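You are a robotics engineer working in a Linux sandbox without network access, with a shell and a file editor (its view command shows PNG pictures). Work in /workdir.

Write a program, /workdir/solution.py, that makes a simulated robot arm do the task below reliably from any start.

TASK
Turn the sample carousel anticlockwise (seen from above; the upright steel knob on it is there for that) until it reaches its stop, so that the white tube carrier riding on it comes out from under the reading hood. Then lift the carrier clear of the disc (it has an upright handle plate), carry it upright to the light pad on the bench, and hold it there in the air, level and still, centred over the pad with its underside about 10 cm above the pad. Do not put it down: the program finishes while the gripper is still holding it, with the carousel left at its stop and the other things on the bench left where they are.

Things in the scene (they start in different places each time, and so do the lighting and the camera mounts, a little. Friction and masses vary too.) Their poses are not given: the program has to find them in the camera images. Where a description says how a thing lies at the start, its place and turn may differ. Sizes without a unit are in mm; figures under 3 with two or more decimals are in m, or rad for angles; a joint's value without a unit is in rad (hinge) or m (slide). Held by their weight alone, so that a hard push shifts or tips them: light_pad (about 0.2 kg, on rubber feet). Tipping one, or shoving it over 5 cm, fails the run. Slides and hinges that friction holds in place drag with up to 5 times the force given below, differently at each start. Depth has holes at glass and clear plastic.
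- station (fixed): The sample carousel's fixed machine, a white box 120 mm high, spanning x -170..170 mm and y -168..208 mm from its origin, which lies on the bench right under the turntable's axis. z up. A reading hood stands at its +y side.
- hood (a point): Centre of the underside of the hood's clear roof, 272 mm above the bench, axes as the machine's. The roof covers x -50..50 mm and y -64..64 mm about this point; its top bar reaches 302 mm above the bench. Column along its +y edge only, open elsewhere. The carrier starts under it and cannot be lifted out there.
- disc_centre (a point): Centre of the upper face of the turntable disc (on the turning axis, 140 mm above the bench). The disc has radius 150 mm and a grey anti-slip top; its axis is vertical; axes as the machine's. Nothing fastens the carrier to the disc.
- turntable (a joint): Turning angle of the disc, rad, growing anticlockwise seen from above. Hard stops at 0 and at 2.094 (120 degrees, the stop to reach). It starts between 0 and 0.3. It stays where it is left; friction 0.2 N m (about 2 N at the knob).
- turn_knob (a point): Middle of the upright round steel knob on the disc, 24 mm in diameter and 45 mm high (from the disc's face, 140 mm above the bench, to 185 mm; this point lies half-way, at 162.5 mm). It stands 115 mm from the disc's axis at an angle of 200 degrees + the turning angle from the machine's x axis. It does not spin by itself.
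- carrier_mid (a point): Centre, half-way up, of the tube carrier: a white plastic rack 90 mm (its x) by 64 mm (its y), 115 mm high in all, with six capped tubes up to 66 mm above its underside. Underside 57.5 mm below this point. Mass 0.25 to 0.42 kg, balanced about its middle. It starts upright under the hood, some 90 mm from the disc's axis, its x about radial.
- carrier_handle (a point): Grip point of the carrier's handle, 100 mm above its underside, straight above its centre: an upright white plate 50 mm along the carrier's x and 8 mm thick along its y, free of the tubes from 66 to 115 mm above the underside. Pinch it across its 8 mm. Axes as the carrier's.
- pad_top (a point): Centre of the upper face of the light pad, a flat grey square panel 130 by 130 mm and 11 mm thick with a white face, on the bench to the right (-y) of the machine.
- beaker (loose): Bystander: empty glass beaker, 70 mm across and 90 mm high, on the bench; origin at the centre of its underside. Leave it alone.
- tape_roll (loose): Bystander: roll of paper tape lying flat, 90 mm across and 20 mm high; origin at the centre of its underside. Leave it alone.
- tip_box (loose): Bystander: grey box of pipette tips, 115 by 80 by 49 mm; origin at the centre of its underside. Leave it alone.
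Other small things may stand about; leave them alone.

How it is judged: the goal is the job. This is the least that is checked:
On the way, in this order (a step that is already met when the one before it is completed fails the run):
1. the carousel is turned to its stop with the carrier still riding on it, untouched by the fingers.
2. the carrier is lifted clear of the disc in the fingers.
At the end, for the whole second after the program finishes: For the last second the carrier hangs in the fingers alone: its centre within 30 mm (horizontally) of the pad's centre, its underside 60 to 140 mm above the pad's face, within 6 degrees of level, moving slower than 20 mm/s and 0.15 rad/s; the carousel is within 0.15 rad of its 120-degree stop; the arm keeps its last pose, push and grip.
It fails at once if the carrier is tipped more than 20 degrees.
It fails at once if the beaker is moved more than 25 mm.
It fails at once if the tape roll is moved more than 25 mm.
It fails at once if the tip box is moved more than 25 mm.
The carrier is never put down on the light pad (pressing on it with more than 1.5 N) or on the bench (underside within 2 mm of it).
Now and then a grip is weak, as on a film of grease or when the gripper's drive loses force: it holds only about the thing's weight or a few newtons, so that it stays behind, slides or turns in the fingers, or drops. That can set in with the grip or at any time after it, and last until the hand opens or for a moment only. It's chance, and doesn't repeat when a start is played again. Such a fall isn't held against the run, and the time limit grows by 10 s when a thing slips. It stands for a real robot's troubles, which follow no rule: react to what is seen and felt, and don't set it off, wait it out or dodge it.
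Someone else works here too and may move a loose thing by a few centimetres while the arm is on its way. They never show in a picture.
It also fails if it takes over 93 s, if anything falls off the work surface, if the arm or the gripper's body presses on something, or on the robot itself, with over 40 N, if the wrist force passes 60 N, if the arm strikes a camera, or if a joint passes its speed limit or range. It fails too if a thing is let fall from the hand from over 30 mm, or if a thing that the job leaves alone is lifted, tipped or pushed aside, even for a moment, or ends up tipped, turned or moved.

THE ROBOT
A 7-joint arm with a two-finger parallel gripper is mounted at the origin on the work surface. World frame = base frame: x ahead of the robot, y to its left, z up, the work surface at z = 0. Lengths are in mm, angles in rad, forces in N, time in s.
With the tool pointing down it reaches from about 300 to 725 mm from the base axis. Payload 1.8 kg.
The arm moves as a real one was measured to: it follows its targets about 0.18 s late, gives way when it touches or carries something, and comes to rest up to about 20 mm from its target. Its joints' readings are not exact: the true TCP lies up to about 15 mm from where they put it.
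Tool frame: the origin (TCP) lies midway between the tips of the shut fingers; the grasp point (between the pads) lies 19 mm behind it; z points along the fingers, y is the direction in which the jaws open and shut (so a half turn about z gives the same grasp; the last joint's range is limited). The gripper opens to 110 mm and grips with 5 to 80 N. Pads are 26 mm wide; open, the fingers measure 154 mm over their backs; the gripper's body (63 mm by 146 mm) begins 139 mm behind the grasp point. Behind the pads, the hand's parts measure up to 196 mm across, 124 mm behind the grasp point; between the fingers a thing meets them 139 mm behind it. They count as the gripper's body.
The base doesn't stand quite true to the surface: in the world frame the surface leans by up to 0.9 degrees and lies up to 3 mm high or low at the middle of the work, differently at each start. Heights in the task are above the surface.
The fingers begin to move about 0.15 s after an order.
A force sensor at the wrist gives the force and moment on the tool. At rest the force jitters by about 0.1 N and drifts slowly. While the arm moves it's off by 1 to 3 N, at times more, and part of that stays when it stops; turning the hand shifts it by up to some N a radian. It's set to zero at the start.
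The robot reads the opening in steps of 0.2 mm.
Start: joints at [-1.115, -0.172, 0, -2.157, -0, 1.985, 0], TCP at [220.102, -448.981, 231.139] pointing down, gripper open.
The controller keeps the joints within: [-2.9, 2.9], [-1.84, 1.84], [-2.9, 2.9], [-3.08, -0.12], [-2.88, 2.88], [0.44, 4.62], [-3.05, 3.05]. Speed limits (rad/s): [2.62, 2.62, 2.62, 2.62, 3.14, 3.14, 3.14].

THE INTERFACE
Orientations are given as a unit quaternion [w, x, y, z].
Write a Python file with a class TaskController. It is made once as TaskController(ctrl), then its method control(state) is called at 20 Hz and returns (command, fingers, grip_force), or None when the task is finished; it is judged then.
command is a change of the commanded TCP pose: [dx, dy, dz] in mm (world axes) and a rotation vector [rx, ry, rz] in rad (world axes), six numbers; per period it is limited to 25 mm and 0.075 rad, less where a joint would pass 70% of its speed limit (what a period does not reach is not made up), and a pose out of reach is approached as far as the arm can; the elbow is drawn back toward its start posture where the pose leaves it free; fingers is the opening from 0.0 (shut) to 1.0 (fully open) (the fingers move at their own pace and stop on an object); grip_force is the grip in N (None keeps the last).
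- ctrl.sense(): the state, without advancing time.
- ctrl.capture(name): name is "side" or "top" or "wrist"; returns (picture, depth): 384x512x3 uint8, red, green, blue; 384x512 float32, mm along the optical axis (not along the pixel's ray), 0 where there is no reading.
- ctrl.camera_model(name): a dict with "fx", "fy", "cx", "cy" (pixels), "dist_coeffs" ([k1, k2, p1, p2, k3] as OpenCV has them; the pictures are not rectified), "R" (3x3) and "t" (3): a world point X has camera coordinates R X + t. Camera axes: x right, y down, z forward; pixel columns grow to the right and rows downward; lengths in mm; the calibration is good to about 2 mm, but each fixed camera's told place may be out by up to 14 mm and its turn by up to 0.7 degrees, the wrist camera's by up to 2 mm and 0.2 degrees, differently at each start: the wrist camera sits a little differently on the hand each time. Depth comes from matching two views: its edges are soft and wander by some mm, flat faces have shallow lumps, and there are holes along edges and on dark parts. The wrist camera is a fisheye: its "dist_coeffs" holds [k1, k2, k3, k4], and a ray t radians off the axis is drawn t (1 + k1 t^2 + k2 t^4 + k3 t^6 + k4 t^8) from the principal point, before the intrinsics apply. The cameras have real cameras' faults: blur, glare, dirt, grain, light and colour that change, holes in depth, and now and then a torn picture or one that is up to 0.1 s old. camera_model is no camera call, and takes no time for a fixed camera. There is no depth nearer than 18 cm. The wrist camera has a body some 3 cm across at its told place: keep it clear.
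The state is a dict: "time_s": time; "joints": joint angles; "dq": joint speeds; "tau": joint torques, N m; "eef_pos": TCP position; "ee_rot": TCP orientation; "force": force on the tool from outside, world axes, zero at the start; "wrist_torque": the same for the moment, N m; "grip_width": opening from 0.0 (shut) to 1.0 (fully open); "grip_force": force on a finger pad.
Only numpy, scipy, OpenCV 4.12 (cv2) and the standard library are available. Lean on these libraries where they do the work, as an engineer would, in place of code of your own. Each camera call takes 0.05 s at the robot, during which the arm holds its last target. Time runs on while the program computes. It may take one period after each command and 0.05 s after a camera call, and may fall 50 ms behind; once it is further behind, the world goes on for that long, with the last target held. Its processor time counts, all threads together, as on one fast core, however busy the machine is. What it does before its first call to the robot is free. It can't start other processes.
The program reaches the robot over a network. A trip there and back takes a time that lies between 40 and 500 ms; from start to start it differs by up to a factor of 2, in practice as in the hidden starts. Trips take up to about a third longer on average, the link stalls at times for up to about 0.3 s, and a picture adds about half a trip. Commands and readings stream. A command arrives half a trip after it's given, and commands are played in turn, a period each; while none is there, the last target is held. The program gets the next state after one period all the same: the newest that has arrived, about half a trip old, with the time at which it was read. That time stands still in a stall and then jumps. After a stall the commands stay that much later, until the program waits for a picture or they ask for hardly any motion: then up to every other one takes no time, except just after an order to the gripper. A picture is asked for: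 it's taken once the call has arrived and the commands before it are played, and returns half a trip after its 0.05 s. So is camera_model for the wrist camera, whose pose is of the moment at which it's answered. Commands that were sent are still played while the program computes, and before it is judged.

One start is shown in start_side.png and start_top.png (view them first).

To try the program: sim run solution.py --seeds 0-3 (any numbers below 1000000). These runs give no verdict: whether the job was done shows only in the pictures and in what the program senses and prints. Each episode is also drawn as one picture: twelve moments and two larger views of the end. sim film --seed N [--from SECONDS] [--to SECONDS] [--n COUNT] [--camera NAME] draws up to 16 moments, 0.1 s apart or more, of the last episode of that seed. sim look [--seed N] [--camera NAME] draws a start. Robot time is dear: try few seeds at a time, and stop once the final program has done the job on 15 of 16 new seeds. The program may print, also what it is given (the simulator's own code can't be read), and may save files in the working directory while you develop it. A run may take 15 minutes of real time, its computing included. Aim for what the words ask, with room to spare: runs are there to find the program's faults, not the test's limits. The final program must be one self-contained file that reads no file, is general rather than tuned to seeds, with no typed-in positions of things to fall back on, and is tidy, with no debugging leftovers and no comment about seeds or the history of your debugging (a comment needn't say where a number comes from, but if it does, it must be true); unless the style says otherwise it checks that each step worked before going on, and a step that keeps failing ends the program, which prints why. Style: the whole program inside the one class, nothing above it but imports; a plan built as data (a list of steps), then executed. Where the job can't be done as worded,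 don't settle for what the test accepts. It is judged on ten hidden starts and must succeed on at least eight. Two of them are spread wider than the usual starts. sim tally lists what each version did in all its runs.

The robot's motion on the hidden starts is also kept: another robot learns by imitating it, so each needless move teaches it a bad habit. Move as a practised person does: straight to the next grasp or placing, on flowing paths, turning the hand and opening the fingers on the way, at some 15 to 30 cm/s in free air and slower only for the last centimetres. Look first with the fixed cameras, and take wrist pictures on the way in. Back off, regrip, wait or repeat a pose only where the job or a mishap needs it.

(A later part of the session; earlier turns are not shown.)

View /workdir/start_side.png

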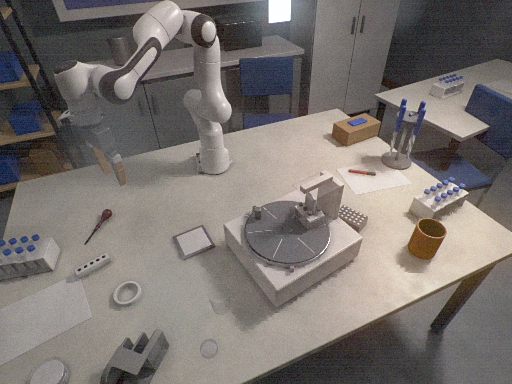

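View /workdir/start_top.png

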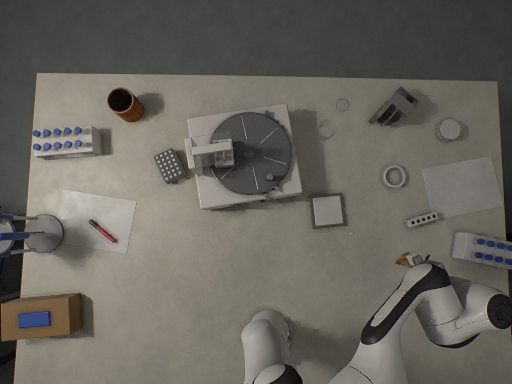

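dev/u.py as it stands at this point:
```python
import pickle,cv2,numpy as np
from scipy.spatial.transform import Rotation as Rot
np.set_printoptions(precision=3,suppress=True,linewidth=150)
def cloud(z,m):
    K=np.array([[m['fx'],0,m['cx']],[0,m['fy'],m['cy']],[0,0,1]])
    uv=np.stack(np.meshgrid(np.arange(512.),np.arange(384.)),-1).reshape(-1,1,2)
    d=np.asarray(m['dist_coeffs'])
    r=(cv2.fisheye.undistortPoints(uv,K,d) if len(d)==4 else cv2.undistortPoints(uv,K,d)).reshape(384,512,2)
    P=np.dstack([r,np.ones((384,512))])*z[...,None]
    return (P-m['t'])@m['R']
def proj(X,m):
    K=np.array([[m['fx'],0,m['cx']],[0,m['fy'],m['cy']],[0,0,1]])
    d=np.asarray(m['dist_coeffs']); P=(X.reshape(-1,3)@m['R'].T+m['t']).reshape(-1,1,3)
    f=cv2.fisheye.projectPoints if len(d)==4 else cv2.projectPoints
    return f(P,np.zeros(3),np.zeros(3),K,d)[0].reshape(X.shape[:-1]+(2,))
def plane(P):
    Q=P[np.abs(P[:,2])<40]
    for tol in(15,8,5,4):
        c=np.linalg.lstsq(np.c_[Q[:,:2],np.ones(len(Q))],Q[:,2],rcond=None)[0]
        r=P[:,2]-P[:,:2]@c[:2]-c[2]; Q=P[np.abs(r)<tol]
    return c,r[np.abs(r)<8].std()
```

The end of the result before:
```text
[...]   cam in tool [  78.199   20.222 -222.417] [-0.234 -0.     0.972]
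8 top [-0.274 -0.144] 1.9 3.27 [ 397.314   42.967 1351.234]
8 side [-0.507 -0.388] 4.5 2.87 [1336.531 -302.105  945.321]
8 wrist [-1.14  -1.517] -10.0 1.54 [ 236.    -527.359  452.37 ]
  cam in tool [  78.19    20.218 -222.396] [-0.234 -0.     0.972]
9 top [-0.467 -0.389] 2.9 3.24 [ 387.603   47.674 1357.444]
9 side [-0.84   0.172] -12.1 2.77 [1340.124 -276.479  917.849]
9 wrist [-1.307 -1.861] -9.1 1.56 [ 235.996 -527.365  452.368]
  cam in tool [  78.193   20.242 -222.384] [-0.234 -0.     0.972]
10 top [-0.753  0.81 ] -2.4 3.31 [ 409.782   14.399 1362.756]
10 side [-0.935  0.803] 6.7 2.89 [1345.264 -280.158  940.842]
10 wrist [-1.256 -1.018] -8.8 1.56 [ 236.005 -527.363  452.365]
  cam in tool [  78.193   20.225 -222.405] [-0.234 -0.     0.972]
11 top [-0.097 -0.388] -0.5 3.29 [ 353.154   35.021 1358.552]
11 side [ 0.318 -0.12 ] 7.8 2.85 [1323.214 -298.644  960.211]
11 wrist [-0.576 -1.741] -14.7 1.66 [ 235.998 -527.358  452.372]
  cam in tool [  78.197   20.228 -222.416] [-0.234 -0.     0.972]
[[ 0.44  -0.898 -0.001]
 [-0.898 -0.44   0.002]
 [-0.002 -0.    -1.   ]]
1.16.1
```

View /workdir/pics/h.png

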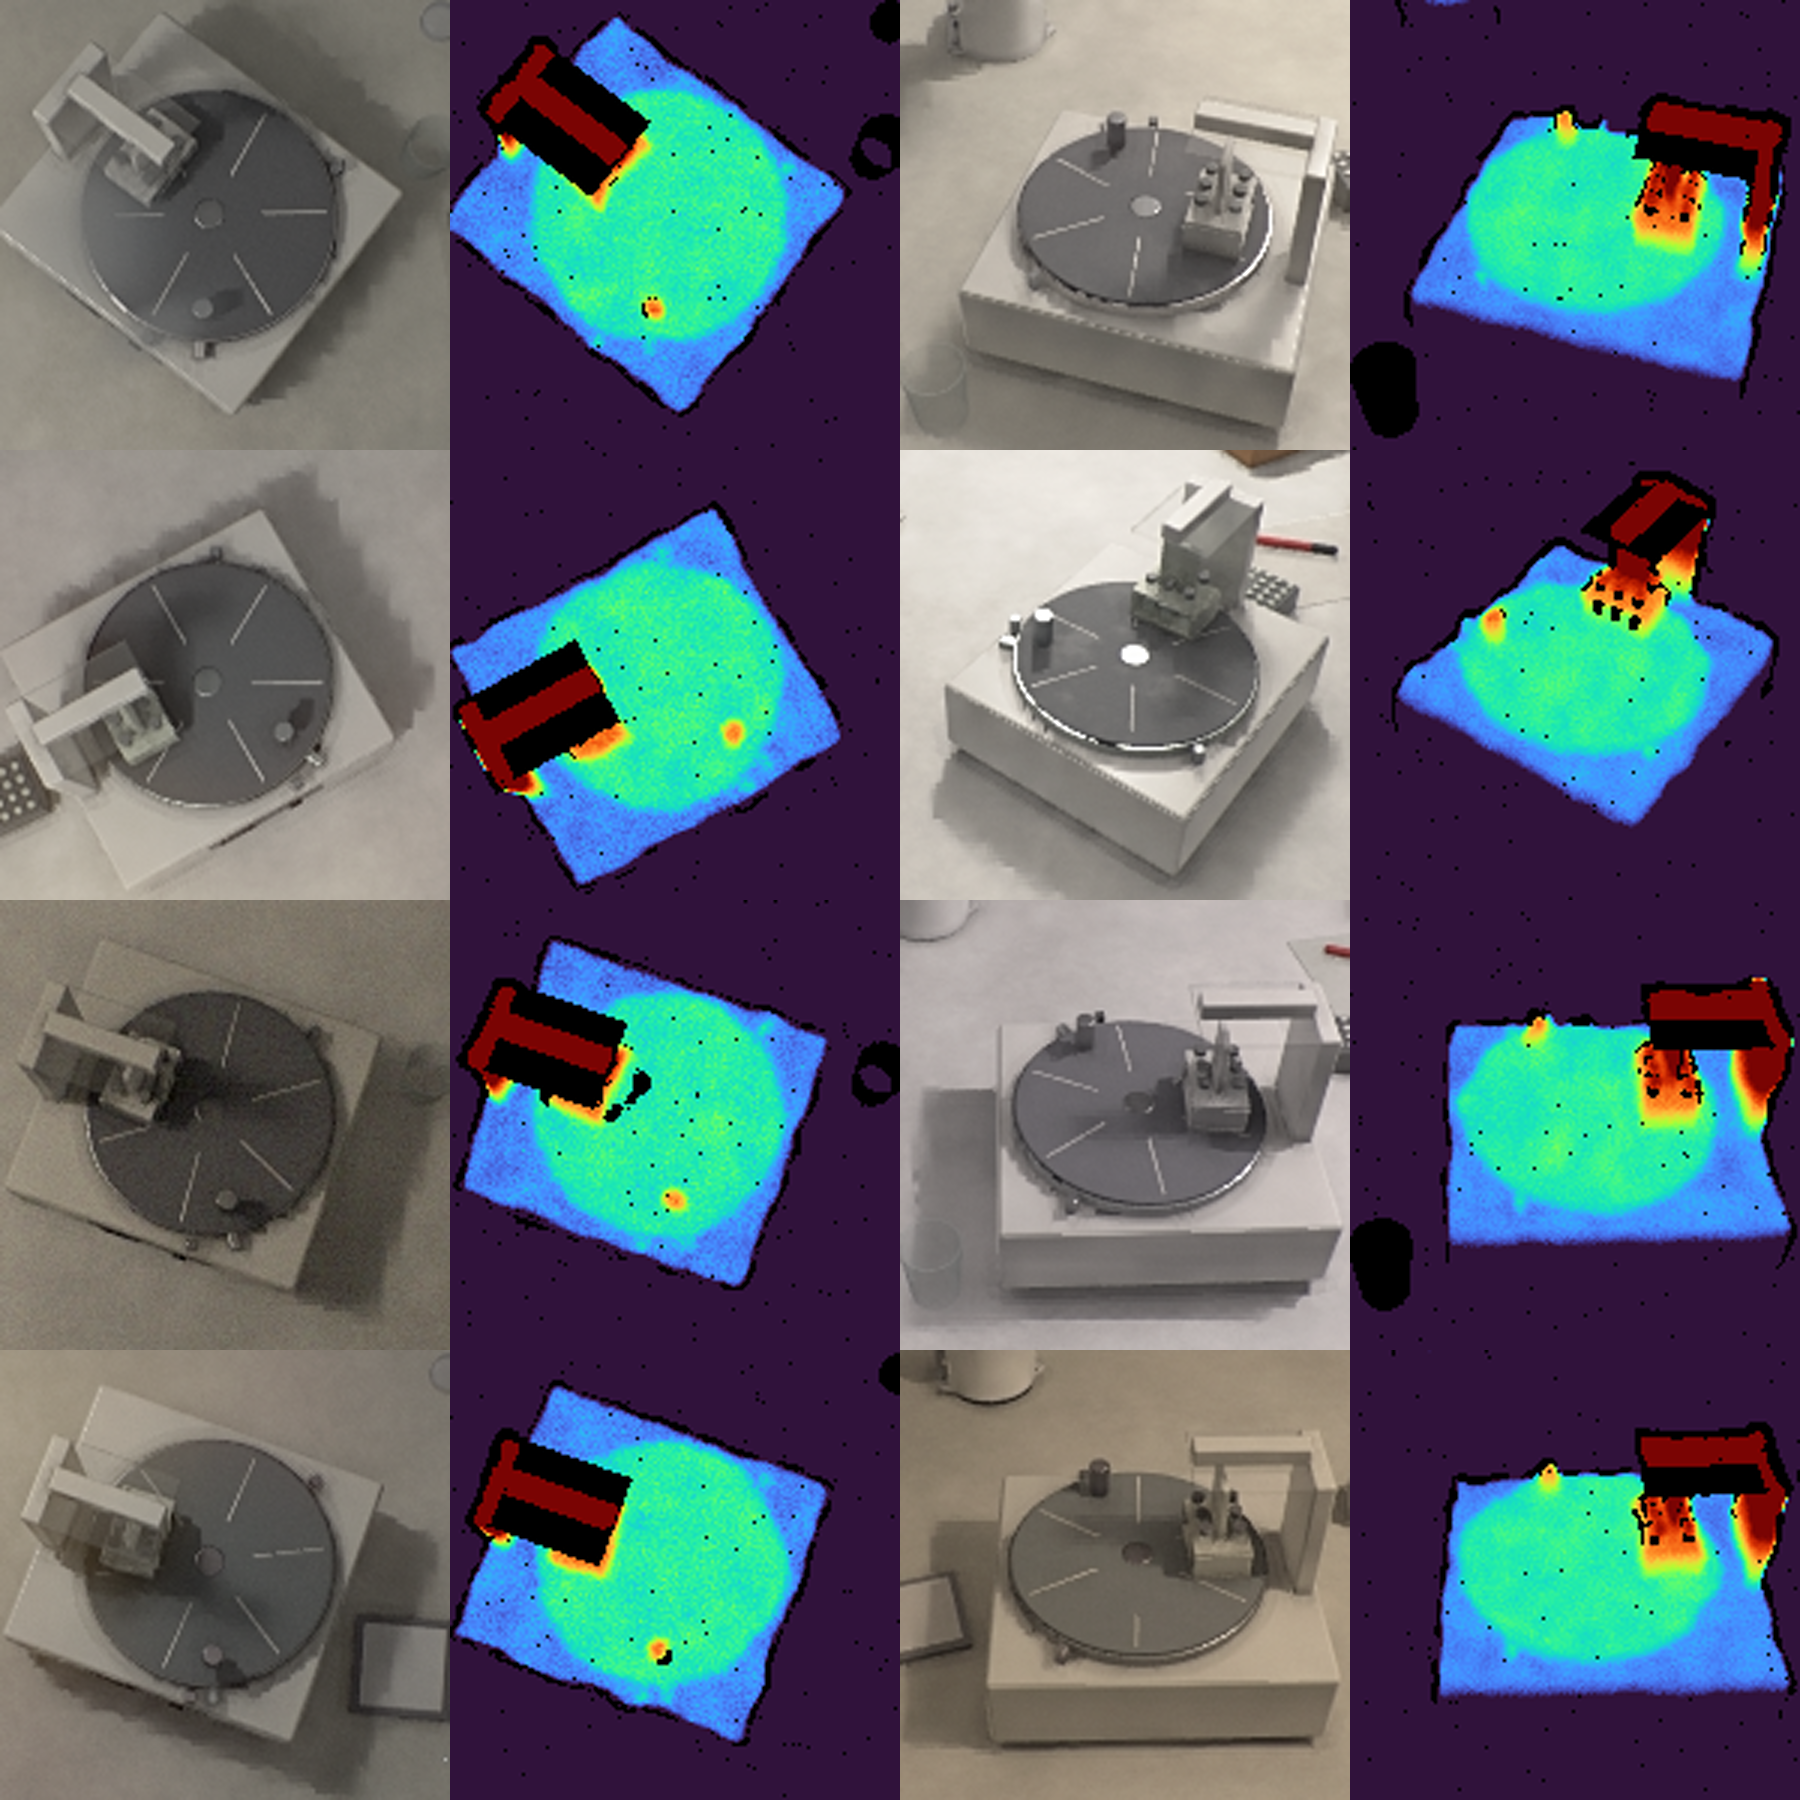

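```bash
cd /workdir; cat > dev/p.py <<'E'
from u import *
from scipy import ndimage, optimize, special
import time
def station(W,h,ok):
    lab,n=ndimage.label(ndimage.binary_opening(ok&(h>108)&(h<150),iterations=2))
    top=lab==1+np.argmax(np.bincount(lab.ravel())[1:])
    disc=ndimage.binary_opening(top&(h>131),iterations=3)
    c=np.array(cv2.minEnclosingCircle(W[disc][:,:2].astype('f4'))[0])
    r=np.linalg.norm(W[...,:2]-c,axis=-1)
    hood=W[ok&(r<220)&(abs(h-300)<15)][:,:2].mean(0)-c
    yaw=np.arctan2(hood[1],hood[0])-np.pi/2
    k=ok&(r<300)&(h<150); P=W[k][::2,:2];H=h[k][::2]
    def res(p):
        d=P-p[:2];x=d@[np.cos(p[2]),np.sin(p[2])];y=d@[-np.sin(p[2]),np.cos(p[2])]
        box=special.expit(np.minimum(170+p[3]-abs(x),188+p[3]-abs(y-20))/3)
        ds=special.expit((150-np.hypot(x,y))/3)
        return np.r_[box-(H>90),ds-np.clip((H-120)/20,0,1)]
    s=optimize.least_squares(res,[*c,yaw,0],x_scale=[1,1,.005,1],ftol=1e-4)
    p=s.x;d=W[...,:2]-p[:2];r=np.linalg.norm(d,axis=-1);a=(np.arctan2(d[...,1],d[...,0])-p[2])%(2*np.pi)
    k=ok&(abs(r-115)<22)&(h>162)&(h<200)&(a>np.radians(180))&(a<np.radians(335))
    kn=d[k].mean(0)
    return p,c,yaw,np.sqrt(np.mean(s.fun**2)),k.sum(),np.linalg.norm(kn),(np.arctan2(kn[1],kn[0])-p[2])%(2*np.pi)-np.radians(200)
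if __name__=='__main__':
  ims=[]
  for i in range(12):
    d=pickle.load(open(f'data/s{i}.pkl','rb'))
    for n in('top','top2','side'):
        p,z=d[n];m=d[n.strip('2')+'_m'];W=cloud(z,m)
        ok=(z>0)&(W[...,0]>100)&(W[...,0]<900)&(abs(W[...,1])<600)
        c,s=plane(W[ok][::7]);h=W[...,2]-W[...,:2]@c[:2]-c[2]
        t=time.time();o=station(W,h,ok);print(i,n,*[np.round(x,3) for x in o],round(time.time()-t,2))
        if n=='top':
            pp=o[0];dd=W[ok&(abs(h-300)<10)][:,:2]-pp[:2];dd=dd[np.linalg.norm(dd,axis=1)<230];y=dd@[-np.sin(pp[2]),np.cos(pp[2])];print('   hood y',y.min(),y.max())
    row=[]
    for n in('top','wrist'):
        p,z=d[n];m=d[n+'_m'];W=cloud(z,m);ok=(z>0)&(W[...,0]>100)&(W[...,0]<900)&(abs(W[...,1])<600);c,s=plane(W[ok][::7])
        X,Y=np.meshgrid(np.arange(200,700,2.),np.arange(-600,-100,2.));G=np.dstack([X,Y,X*c[0]+Y*c[1]+c[2]+11])
        row.append(cv2.remap(p,proj(G,m).astype('f4'),None,cv2.INTER_LINEAR))
    ims.append(np.hstack(row))
  cv2.imwrite('pics/o.png',np.vstack([np.hstack(ims[i:i+3]) for i in range(0,12,3)])[...,::-1])
E
python3 dev/p.py
```

View /workdir/pics/o.png

```text
0 top [602.901  16.538  -0.682   1.277] [601.908  16.164] -0.667 0.074 31 116.161 0.273 0.03
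   hood y 51.69086052322409 179.2389235439988
0 top2 [603.659  15.399  -0.678   2.435] [602.849  13.598] -0.649 0.073 34 115.171 0.261 0.03
0 side [587.142  16.422  -0.663  -3.318] [588.075  14.923] -0.742 0.195 35 112.894 0.26 0.04
1 top [595.496 212.915   0.497   0.575] [593.562 207.962] 0.481 0.089 40 116.152 0.091 0.03
   hood y 51.351743165531545 174.26181266477127
1 top2 [596.219 213.438   0.49    0.479] [594.665 212.982] 0.507 0.09 42 117.618 0.09 0.03
1 side [604.511 193.026   0.485  -3.55 ] [610.177 195.711] 0.485 0.182 47 113.927 0.145 0.03
2 top [653.833  96.774  -0.328  -0.48 ] [649.816  93.648] -0.316 0.088 33 116.395 0.166 0.03
   hood y 47.89581916784386 174.56671615323907
2 top2 [654.546  95.984  -0.329   0.038] [651.719  92.338] -0.3 0.089 33 115.516 0.159 0.03
2 side [652.2   102.137  -0.32   -1.703] [653.552  97.175] -0.355 0.191 33 109.156 0.192 0.03
3 top [592.49   14.092  -0.329   1.123] [588.311  11.925] -0.309 0.081 30 111.016 -0.028 0.03
   hood y 55.6415395016351 180.57536177174555
3 top2 [592.03   14.31   -0.328   0.739] [588.129  12.492] -0.312 0.078 29 110.952 -0.009 0.03
3 side [593.255  30.754  -0.331  -0.801] [596.492  28.321] -0.352 0.153 26 109.477 0.048 0.03
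4 top [523.13   87.604  -0.16    0.601] [522.527  86.452] -0.158 0.078 39 114.782 0.16 0.03
   hood y 55.26869664277831 180.7900234468571
4 top2 [523.108  88.977  -0.159   1.223] [523.624  87.775] -0.151 0.074 38 115.061 0.197 0.03
4 side [517.776  80.716  -0.142  -2.263] [519.19   82.804] -0.248 0.183 33 109.477 0.209 0.03
5 top [586.67   49.193   0.066   0.877] [586.333  47.855] 0.086 0.083 42 117.376 0.013 0.03
   hood y 51.3522613364932 176.54646177519444
5 top2 [585.689  48.811   0.062   1.087] [584.2    44.984] 0.068 0.081 35 117.168 0.019 0.03
5 side [577.468  49.142   0.067  -2.137] [581.684  37.08 ] 0.042 0.165 28 112.574 0.059 0.03
6 top [533.583  41.154   0.209   1.502] [531.994  40.398] 0.191 0.069 49 117.037 0.278 0.03
   hood y 55.78550624853353 185.10785050839243
6 top2 [533.141  41.104   0.211   1.563] [532.259  38.611] 0.185 0.071 43 114.268 0.287 0.03
6 side [538.007  59.132   0.201  -2.978] [543.315  58.394] 0.165 0.176 23 113.383 0.355 0.03
7 top [575.903 116.927  -0.389  -0.145] [569.117 114.423] -0.396 0.08 47 115.577 0.097 0.03
   hood y 48.54830933108688 177.38263631242594
7 top2 [575.217 117.593  -0.397  -0.108] [573.007 117.077] -0.372 0.083 50 117.569 0.098 0.03
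7 side [568.572 119.224  -0.385  -2.857] [570.006 114.193] -0.423 0.173 21 110.371 0.086 0.03
8 top [615.01  209.866  -0.058   1.765] [615.768 203.247] -0.022 0.078 55 119.97 0.263 0.03
   hood y 51.122358145301334 182.6510029733031
8 top2 [614.765 211.099  -0.057   1.535] [613.983 203.897] -0.036 0.079 50 121.385 0.27 0.03
8 side [605.024 205.938  -0.046  -2.979] [617.779 208.008] -0.032 0.186 34 111.51 0.286 0.04
9 top [597.86  134.872   0.058   1.23 ] [596.105 129.964] 0.059 0.084 41 115.941 0.224 0.03
   hood y 57.496237352476875 176.63707065671025
9 top2 [598.377 134.731   0.059   1.401] [598.523 133.175] 0.083 0.084 36 115.786 0.221 0.03
9 side [569.595 135.161   0.069  -2.595] [576.969 132.172] 0.054 0.178 40 113.3 0.252 0.04
10 top [622.615  69.05   -0.122   0.818] [623.356  67.047] -0.107 0.081 31 118.025 0.176 0.03
   hood y 50.885067760761125 177.28314043219197
10 top2 [622.856  69.791  -0.119   1.466] [620.154  69.416] -0.135 0.079 34 119.806 0.167 0.03
10 side [613.063  81.584  -0.107  -3.51 ] [615.719  72.302] -0.187 0.207 27 107.335 0.18 0.04
11 top [521.971  31.351  -0.751   0.869] [523.046  30.967] -0.722 0.074 35 113.772 0.04 0.03
   hood y 52.412473642709074 175.48796313347498
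11 top2 [521.706  31.039  -0.75    0.593] [521.872  30.314] -0.731 0.069 36 114.829 0.026 0.03
11 side [540.499  22.894  -0.743  -2.333] [539.962  21.459] -0.813 0.174 14 106.971 0.001 0.03
```

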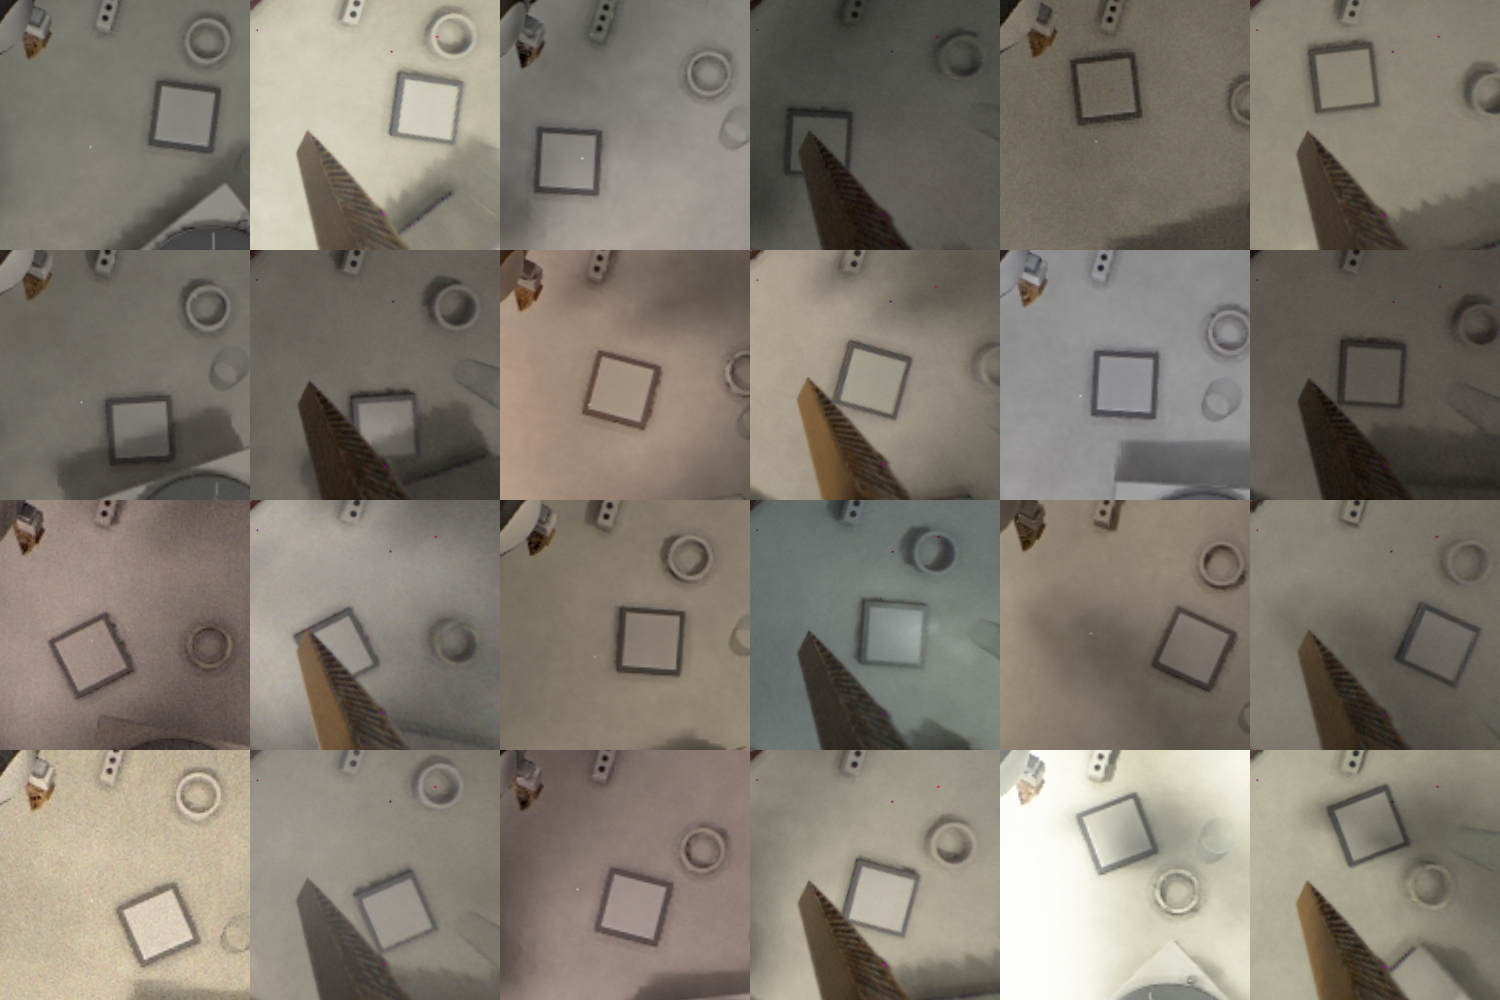

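```bash
cd /workdir; (cat dev/u.py; sed -n '2,/^if __name__/p' dev/p.py | head -n -1; cat <<'E'
class TaskController:
    def __init__(s,c):
        s.c=c;s.g=s.run();s.log=[];s.pics=[]
    def control(s,st):
        s.st=st
        o=next(s.g,None)
        s.log.append((st,s.p.copy(),s.yaw))
        if o is None: pickle.dump((s.log,s.pics),open('/workdir/data/probe.pkl','wb'))
        return o
    def go(s,p,yaw,T,f,hold=20):
        n=int(T*20);p0,y0=s.p.copy(),s.yaw
        for i in range(1,n+1+hold):
            u=min(i/n,1);u=u**3*(10-15*u+6*u*u)
            q=p0+(p-p0)*u;y=y0+(yaw-y0)*u;d=np.r_[q-s.p,0,0,y-s.yaw];s.p,s.yaw=q,y
            yield d,f,20
    def pic(s):
        a=s.c.sense();im=s.c.capture('wrist');b=s.c.sense();m=s.c.camera_model('wrist');c=s.c.sense()
        print(a['time_s'],b['time_s'],c['time_s'],s.p,c['eef_pos']-s.p);s.pics.append((im,m,c))
    def run(s):
        s.p=s.st['eef_pos'].copy();R=Rot.from_quat(s.st['ee_rot'],scalar_first=True).as_matrix();s.yaw=np.arctan2(R[1,0],R[0,0])
        p,z=s.c.capture('top');m=s.c.camera_model('top');W=cloud(z,m)
        ok=(z>0)&(W[...,0]>100)&(W[...,0]<900)&(abs(W[...,1])<600)
        c,_=plane(W[ok][::7]);h=W[...,2]-W[...,:2]@c[:2]-c[2]
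        o=station(W,h,ok);cx,cy,psi=o[0];a=psi+o[-1]+np.radians(200)
        at=lambda a,r,z:np.array([cx+r*np.cos(a),cy+r*np.sin(a),z])
        yield from s.go(at(a,115,245),a-1.5*np.pi,3,.8);s.pic()
        yield from s.go(at(a,115,215),a-1.5*np.pi,.7,.5);s.pic()
        a=psi+np.radians(320)
        yield from s.go(at(a,115,215),a-1.5*np.pi,2.6,.2);s.pic()
        yield from s.go(s.p+[6,6,0],s.yaw,.4,.2,15)
        yield from s.go(s.p-[6,6,0],s.yaw,.4,0,15)
        yield from s.go(s.p-[6,6,0],s.yaw,.4,.5,15)
E
) > dev/probe.py; sim run dev/probe.py --seeds 0-0; python3 -c "import matplotlib"
cat > dev/v3.py <<'E'
from u import *
log,pics=pickle.load(open('data/probe.pkl','rb'))
for st,p,y in log[::3]:
    R=Rot.from_quat(st['ee_rot'],scalar_first=True);e=(R*Rot.from_euler('xz',[np.pi,y]).inv()).as_rotvec()
    print('%.2f'%st['time_s'],p.round(1),(st['eef_pos']-p).round(1),np.degrees(e).round(1),st['force'].round(1),round(st['grip_width']*110,1),round(st['grip_force'],1))
rows=[]
for (p,z),m,st in pics:
    W=cloud(z,m);col=cv2.applyColorMap(np.clip((W[...,2]-100)/110*255,0,255).astype('u1'),cv2.COLORMAP_TURBO);col[z==0]=0
    rows.append(np.hstack([p[...,::-1],col]))
cv2.imwrite('pics/w.png',cv2.resize(np.vstack(rows),None,fx=1.5,fy=1.5))
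E
python3 dev/v3.py
```

View /workdir/pics/w.png

```text
seed 0: stopped at 0.16 s: the program stopped with an error, or used up its computing time (0.16 s)
  peaks (forces smoothed over 0.04 s; joint_speed as a share of its limit): {'wrist_N': 0.03, 'joint_speed': 0.0}
  printed:
    Traceback (most recent call last):
      File "/workdir/dev/probe.py", line 48, in control
        o=next(s.g,None)
      File "/workdir/dev/probe.py", line 66, in run
        o=station(W,h,ok);cx,cy,psi=o[0];a=psi+o[-1]+np.radians(200)
                          ^^^^^^^^^
    ValueError: too many values to unpack (expected 3)
1 run
Traceback (most recent call last):
  File "<string>", line 1, in <module>
    import matplotlib
ModuleNotFoundError: No module named 'matplotlib'
Traceback (most recent call last):
  File "/workdir/dev/v3.py", line 2, in <module>
    log,pics=pickle.load(open('data/probe.pkl','rb'))
                         ~~~~^^^^^^^^^^^^^^^^^^^^^^^
FileNotFoundError: [Errno 2] No such file or directory: 'data/probe.pkl'
```

```text
The path /workdir/pics/w.png does not exist. Please provide a valid path.
```

```bash
cd /workdir; sed -i 's/cx,cy,psi=o\[0\];/cx,cy,psi=o[0][:3];/' dev/probe.py; sim run dev/probe.py --seeds 0-0; python3 dev/v3.py; ls pics
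```

View /workdir/pics/w.png

```text
seed 0: ran (15.09 s, 0.07 s of it while the program computed)
  peaks (forces smoothed over 0.04 s; joint_speed as a share of its limit): {'wrist_N': 0.8, 'joint_speed': 0.45}
  printed:
    4.1917 4.4 4.4667 [488.111  23.474 245.   ] [-7.428  0.246 -3.495]
    6.1667 6.3333 6.4 [488.111  23.474 215.   ] [-3.773  1.507  0.517]
    10.0083 10.1917 10.2583 [624.661 -96.385 215.   ] [-0.826  5.565 -4.175]
seed 0 drawn, picture: /workdir/pics/film_14_0.png
1 run
0.00 [ 219.6 -447.8  230.1] [-0. -0. -0.] [0.1 0.1 0. ] [0. 0. 0.] 110.0 0.0
0.33 [ 220.3 -446.6  230.2] [-0.7 -1.3 -0. ] [0.1 0.1 0.1] [-0.1  0.2 -0.1] 110.0 0.0
0.49 [ 223.1 -441.6  230.3] [-3.6 -6.2 -0.2] [0.1 0.  0.4] [-0.1  0.1 -0.1] 94.3 0.0
0.64 [ 229.1 -431.1  230.7] [ -9.6 -16.7  -0.6] [0.1 0.1 1. ] [-0.1  0.1  0.2] 88.3 0.0
0.79 [ 238.8 -414.1  231.2] [-18.6 -32.7  -1.8] [0.2 0.1 2.2] [-0.5  0.1 -0.1] 88.1 0.0
0.94 [ 252.3 -390.4  231.9] [-28.  -51.6  -4.6] [0.4 0.3 3.6] [-0.8 -1.3 -0.5] 88.1 0.0
1.09 [ 269.5 -360.3  232.9] [-35.9 -69.8  -6.8] [0.5 0.5 4.8] [-0.5 -0.6 -0.2] 88.1 0.0
1.23 [ 289.8 -324.5  234. ] [-43.  -87.   -7.2] [0.4 0.6 5.9] [-0.3 -0.3 -0.4] 88.1 0.0
1.39 [ 312.6 -284.5  235.3] [-46.1 -98.4  -6.6] [0.2 0.4 6.6] [-0.3  0.3 -0.3] 88.1 0.0
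1.54 [ 337.1 -241.6  236.6] [ -48.8 -107.    -6.2] [0.1 0.3 7.3] [-0.5  0.6 -0.1] 88.1 0.0
1.69 [ 362.2 -197.5  238. ] [ -50.4 -110.8   -5.8] [0.1 0.2 7.7] [ 0.1 -0.7 -0.6] 88.1 0.0
1.84 [ 387.  -154.   239.4] [ -50.5 -110.3   -5.5] [0.  0.1 7.9] [ 0.5 -0.1 -0.2] 88.1 0.0
1.99 [ 410.5 -112.8  240.7] [ -49.2 -106.    -5.2] [-0.1  0.1  7.7] [0.4 0.6 0.2] 88.1 0.0
2.14 [431.7 -75.4 241.9] [-46.9 -98.2  -5.7] [-0.3  0.   7.3] [-0.5  1.1  0.6] 88.1 0.0
2.29 [450.  -43.3 242.9] [-46.9 -86.9  -8.6] [-0.5  0.2  6.7] [ 1.4  0.9 -0.1] 88.1 0.0
2.44 [464.8 -17.4 243.7] [-45.4 -74.9  -7.2] [-1.2  0.   5.8] [ 0.1  1.4 -1.1] 88.1 0.0
2.59 [475.8   1.8 244.3] [-40.  -60.9  -4.2] [-1.7 -0.3  4.8] [-0.6  0.3  0.3] 88.1 0.0
2.74 [482.9  14.4 244.7] [-32.  -43.7  -3. ] [-1.3 -0.5  3.7] [ 0.8  1.6 -1.2] 88.1 0.0
2.89 [486.7  21.1 244.9] [-23.4 -26.1  -3. ] [-0.4 -0.5  2.6] [ 0.5 -0.4  0.4] 88.1 0.0
3.04 [488.   23.3 245. ] [-15.7 -13.2  -3.3] [-0.  -0.4  1.8] [0.3 0.3 0.6] 88.1 0.0
3.19 [488.1  23.5 245. ] [-10.   -4.1  -3.8] [ 0.  -0.2  1.2] [ 0.5 -0.   0. ] 88.1 0.0
3.34 [488.1  23.5 245. ] [-7.3  0.1 -3.9] [ 0.1 -0.1  1. ] [ 0.4  0.  -0.2] 88.1 0.0
3.49 [488.1  23.5 245. ] [-6.5  0.3 -3.7] [ 0.2 -0.1  0.9] [ 0.1  0.2 -0.1] 88.1 0.0
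3.64 [488.1  23.5 245. ] [-6.6 -0.4 -3.5] [ 0.3 -0.1  0.9] [ 0.1 -0.2 -0.3] 88.1 0.0
3.79 [488.1  23.5 245. ] [-6.7 -0.4 -3.4] [ 0.3 -0.1  0.9] [ 0.2 -0.1 -0.1] 88.1 0.0
3.94 [488.1  23.5 245. ] [-6.9 -0.1 -3.3] [ 0.3 -0.   0.9] [ 0.1  0.1 -0.3] 88.1 0.0
4.09 [488.1  23.5 245. ] [-7.1  0.1 -3.4] [ 0.4 -0.   0.9] [ 0.2  0.1 -0.1] 88.1 0.0
4.52 [488.1  23.5 244.3] [-7.4  0.3 -2.8] [0.4 0.1 0.9] [ 0.2  0.  -0.2] 88.1 0.0
4.67 [488.1  23.5 237.6] [-7.4  0.3  3.7] [0.5 0.1 0.9] [ 0.2 -0.3 -0.3] 88.1 0.0
4.82 [488.1  23.5 226. ] [-7.6  0.3 15. ] [0.5 0.2 0.9] [ 0.2 -0.   0. ] 60.7 0.0
4.97 [488.1  23.5 217.1] [-6.9  0.7 21.1] [0.5 0.3 0.9] [0.3 0.  0.6] 55.2 0.0
5.12 [488.1  23.5 215. ] [-4.2  1.1 14.8] [0.6 0.3 0.9] [-0.2  0.   0. ] 55.0 0.0
5.27 [488.1  23.5 215. ] [-3.6  1.3  4. ] [0.7 0.6 0.9] [ 0.8 -0.7 -0.5] 55.0 0.0
5.42 [488.1  23.5 215. ] [-4.   1.4 -1. ] [0.8 0.8 0.9] [ 0.3  0.2 -0.8] 55.0 0.0
5.57 [488.1  23.5 215. ] [-4.   1.5 -0.9] [0.8 0.8 0.9] [ 0.1 -0.3  0.2] 55.0 0.0
5.72 [488.1  23.5 215. ] [-3.9  1.6 -0.6] [0.8 0.7 0.9] [ 0.3 -0.   0. ] 55.0 0.0
5.86 [488.1  23.5 215. ] [-3.9  1.6 -0.3] [0.8 0.7 0.9] [ 0.4  0.1 -0. ] 55.0 0.0
6.01 [488.1  23.5 215. ] [-3.8  1.5 -0. ] [0.8 0.7 0.9] [0.3 0.1 0. ] 55.0 0.0
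6.17 [488.1  23.5 215. ] [-3.8  1.5  0.2] [0.8 0.7 0.9] [0.1 0.  0.1] 55.0 0.0
6.56 [488.7  23.  215. ] [-4.3  2.   0.6] [0.8 0.6 0.5] [ 0.3 -0.1 -0.2] 55.0 0.0
6.71 [490.8  21.1 215. ] [-6.4  3.8  0.7] [ 0.7  0.6 -1.1] [ 0.2  0.1 -0.1] 35.6 0.0
6.86 [495.2  17.2 215. ] [-10.9   7.1   0.8] [ 0.6  0.7 -4.4] [0.1 0.  0.1] 22.6 0.0
7.01 [502.2  11.1 215. ] [-17.3  11.7   0.3] [ 0.4  0.6 -9.3] [0.1 0.  0.3] 21.9 0.0
7.16 [511.8   2.7 215. ] [-25.1  17.1  -1.2] [  0.3   0.5 -13.8] [0.3 1.2 1. ] 21.9 0.0
7.31 [523.5  -7.6 215. ] [-32.6  21.3  -2.3] [  0.3   0.4 -17.8] [ 0.   0.5 -0. ] 21.9 0.0
7.46 [537.  -19.4 215. ] [-37.6  24.6  -2. ] [  0.3   0.3 -21.1] [-0.5  1.3  0.2] 21.9 0.0
7.60 [551.5 -32.1 215. ] [-40.9  27.7  -1.8] [  0.4   0.2 -23.9] [-0.2  0.5 -0.5] 21.9 0.0
7.75 [566.2 -45.1 215. ] [-41.5  29.3  -2. ] [  0.6   0.  -25.2] [-1.2  0.4  0.5] 21.9 0.0
7.91 [580.4 -57.5 215. ] [-38.9  29.3  -2.5] [  0.7  -0.3 -24.6] [-0.7  1.6  1.1] 21.9 0.0
8.06 [593.4 -68.9 215. ] [-34.8  29.1  -3.1] [  0.8  -0.7 -23.4] [-0.4  0.6 -0.6] 21.9 0.0
8.21 [604.4 -78.6 215. ] [-30.1  27.6  -3.8] [  0.8  -0.9 -21. ] [-1.7  1.   0.6] 21.9 0.0
8.36 [613.2 -86.3 215. ] [-25.3  24.   -4.1] [  0.8  -0.9 -17.7] [-0.8 -1.7  0.3] 21.9 0.0
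8.51 [619.3 -91.7 215. ] [-19.8  19.3  -4.2] [  0.7  -0.9 -13.9] [-0.8  1.  -0. ] 21.9 0.0
8.66 [622.9 -94.8 215. ] [-14.   14.4  -4.4] [ 0.7 -0.8 -9.8] [-0.4 -1.7 -0.8] 21.9 0.0
8.80 [624.4 -96.2 215. ] [-8.8 10.3 -4.6] [ 0.6 -0.8 -6.3] [-0.1 -0.2 -0.3] 21.9 0.0
8.96 [624.7 -96.4 215. ] [-4.1  6.9 -4.8] [ 0.6 -0.8 -3.2] [-0.6 -0.9 -0. ] 21.9 0.0
9.11 [624.7 -96.4 215. ] [-1.7  5.7 -4.7] [ 0.6 -0.7 -1.8] [-0.9 -0.5 -0. ] 21.9 0.0
9.25 [624.7 -96.4 215. ] [-0.9  5.6 -4.5] [ 0.6 -0.7 -1.3] [-0.7 -0.1  0.2] 21.9 0.0
9.40 [624.7 -96.4 215. ] [-0.8  5.6 -4.3] [ 0.6 -0.7 -1.2] [-0.6 -0.3  0.1] 21.9 0.0
9.56 [624.7 -96.4 215. ] [-0.8  5.6 -4.2] [ 0.6 -0.7 -1.2] [-0.5 -0.   0.1] 21.9 0.0
9.71 [624.7 -96.4 215. ] [-0.8  5.6 -4.2] [ 0.6 -0.7 -1.2] [-0.6 -0.2 -0. ] 21.9 0.0
9.86 [624.7 -96.4 215. ] [-0.8  5.6 -4.2] [ 0.6 -0.7 -1.1] [-0.9 -0.3 -0.1] 21.9 0.0
10.01 [624.8 -96.3 215. ] [-0.9  5.5 -4.2] [ 0.6 -0.7 -1.1] [-0.7 -0.3  0.1] 21.9 0.0
10.41 [627.7 -93.4 215. ] [-3.8  2.6 -4.2] [ 0.6 -0.7 -1.1] [-0.8 -0.3  0.1] 21.9 0.0
10.56 [630.6 -90.5 215. ] [-6.6 -0.3 -4.1] [ 0.6 -0.7 -1.1] [-0.9 -0.2  0.2] 21.9 0.0
10.70 [630.7 -90.4 215. ] [-5.5 -0.3 -3.8] [ 0.6 -0.7 -1.1] [-0.4 -0.6  0.4] 21.9 0.0
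10.86 [630.7 -90.4 215. ] [-2.9  1.5 -3.8] [ 0.6 -0.7 -0.9] [-0.7 -0.4  0.1] 21.9 0.0
11.01 [630.7 -90.4 215. ] [-1.7  2.5 -4.3] [ 0.6 -0.7 -0.8] [-0.6 -0.2 -0.1] 21.9 0.0
11.16 [630.7 -90.4 215. ] [-1.4  2.6 -4.4] [ 0.6 -0.7 -0.8] [-0.9 -0.2 -0.1] 21.9 0.0
11.31 [630.7 -90.4 215. ] [-1.4  2.5 -4.3] [ 0.6 -0.7 -0.8] [-0.9 -0.3 -0.2] 21.9 0.0
11.46 [630. -91. 215.] [-0.8  3.2 -4.2] [ 0.6 -0.7 -0.8] [-0.6 -0.3 -0. ] 21.9 0.0
11.60 [626.3 -94.7 215. ] [ 3.   6.9 -4.2] [ 0.6 -0.7 -0.8] [-0.9 -0.3 -0.1] 21.9 0.0
11.76 [624.7 -96.4 215. ] [ 4.6  8.5 -4.2] [ 0.6 -0.7 -0.8] [-0.7 -0.1  0. ] 3.2 0.0
11.91 [624.7 -96.4 215. ] [ 4.2  6.8 -4.3] [ 0.6 -0.7 -0.9] [-0.4 -0.2  0.3] 0.5 0.0
12.06 [624.7 -96.4 215. ] [ 3.7  4.4 -4.3] [ 0.5 -0.7 -1.1] [-0.6 -0.1 -0.1] 0.5 0.0
12.20 [624.7 -96.4 215. ] [ 3.6  3.9 -4.3] [ 0.5 -0.6 -1.1] [-0.5 -0.2  0.1] 0.5 0.0
12.36 [624.7 -96.4 215. ] [ 3.6  3.9 -4.3] [ 0.5 -0.6 -1.1] [-0.5 -0.2 -0.2] 0.5 0.0
12.51 [624.7 -96.4 215. ] [ 3.6  3.9 -4.3] [ 0.5 -0.6 -1.1] [-0.6  0.1 -0.1] 0.5 0.0
12.66 [623. -98. 215.] [ 5.3  5.6 -4.3] [ 0.5 -0.6 -1.1] [-0.4 -0.   0.2] 0.5 0.0
12.80 [ 619.3 -101.8  215. ] [ 9.   9.3 -4.3] [ 0.5 -0.6 -1.1] [-0.6  0.1  0.1] 1.0 0.0
12.96 [ 618.7 -102.4  215. ] [ 9.3  8.7 -4.3] [ 0.5 -0.6 -1.1] [-0.4 -0.   0.4] 47.0 0.0
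13.11 [ 618.7 -102.4  215. ] [ 8.6  5.3 -4.4] [ 0.4 -0.6 -1.1] [-0.6  0.  -0. ] 54.8 0.0
13.26 [ 618.7 -102.4  215. ] [ 8.2  3.3 -4.4] [ 0.4 -0.6 -1.1] [-0.6 -0.3  0. ] 55.0 0.0
13.41 [ 618.7 -102.4  215. ] [ 8.2  3.2 -4.4] [ 0.4 -0.6 -1.1] [-0.7 -0.4 -0.1] 55.0 0.0
13.56 [ 618.7 -102.4  215. ] [ 8.2  3.2 -4.4] [ 0.4 -0.6 -1.1] [-0.8 -0.3  0.1] 55.0 0.0
13.71 [ 618.7 -102.4  215. ] [ 8.2  3.2 -4.4] [ 0.4 -0.6 -1.1] [-0.7 -0.2  0.1] 55.0 0.0
d0.png
film_14_0.png
h.png
o.png
tops.png
w.png
```

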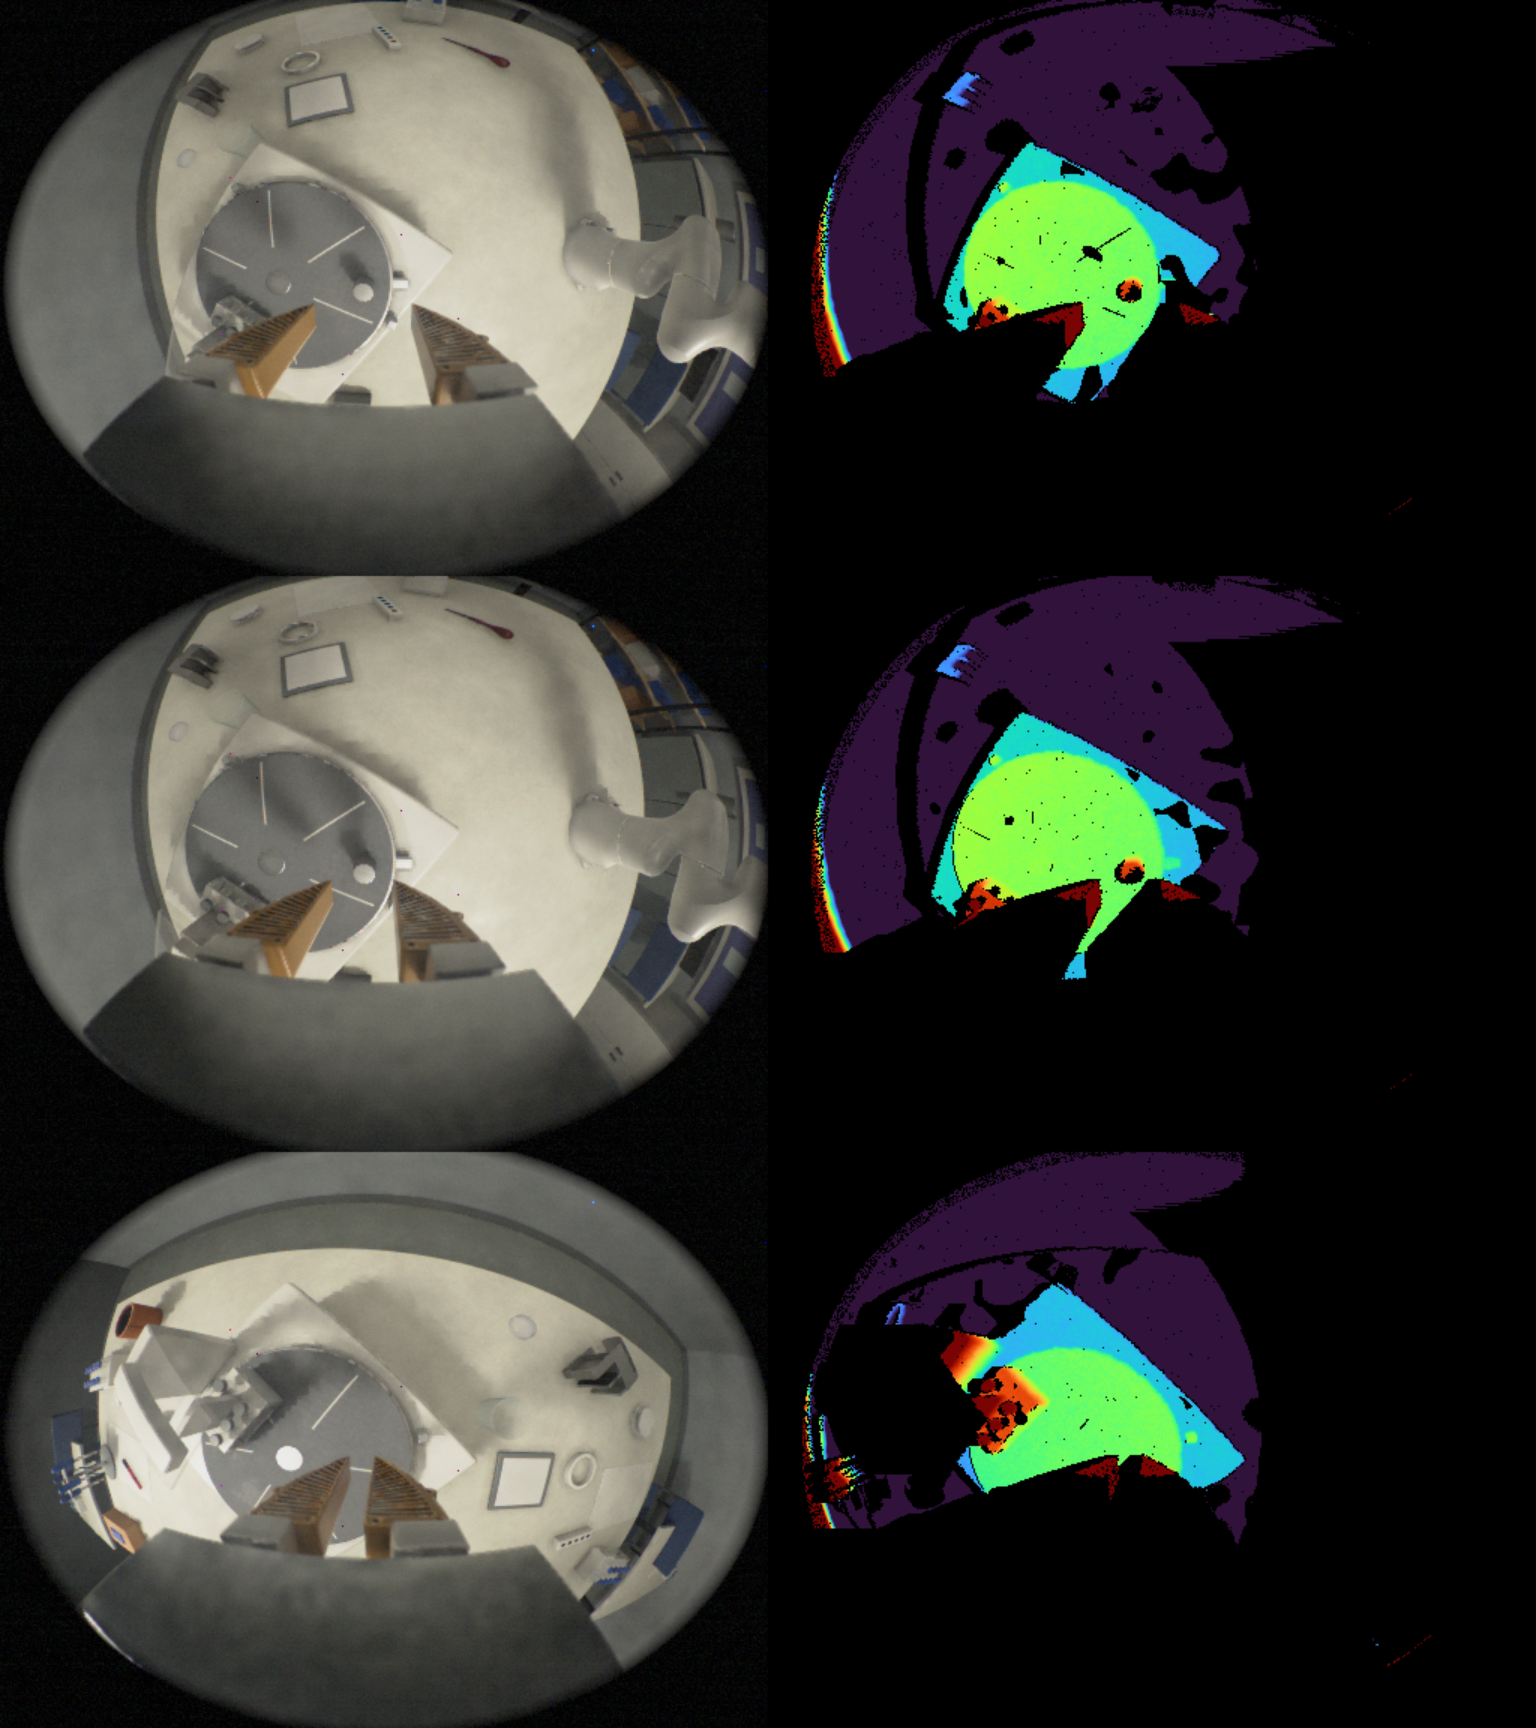

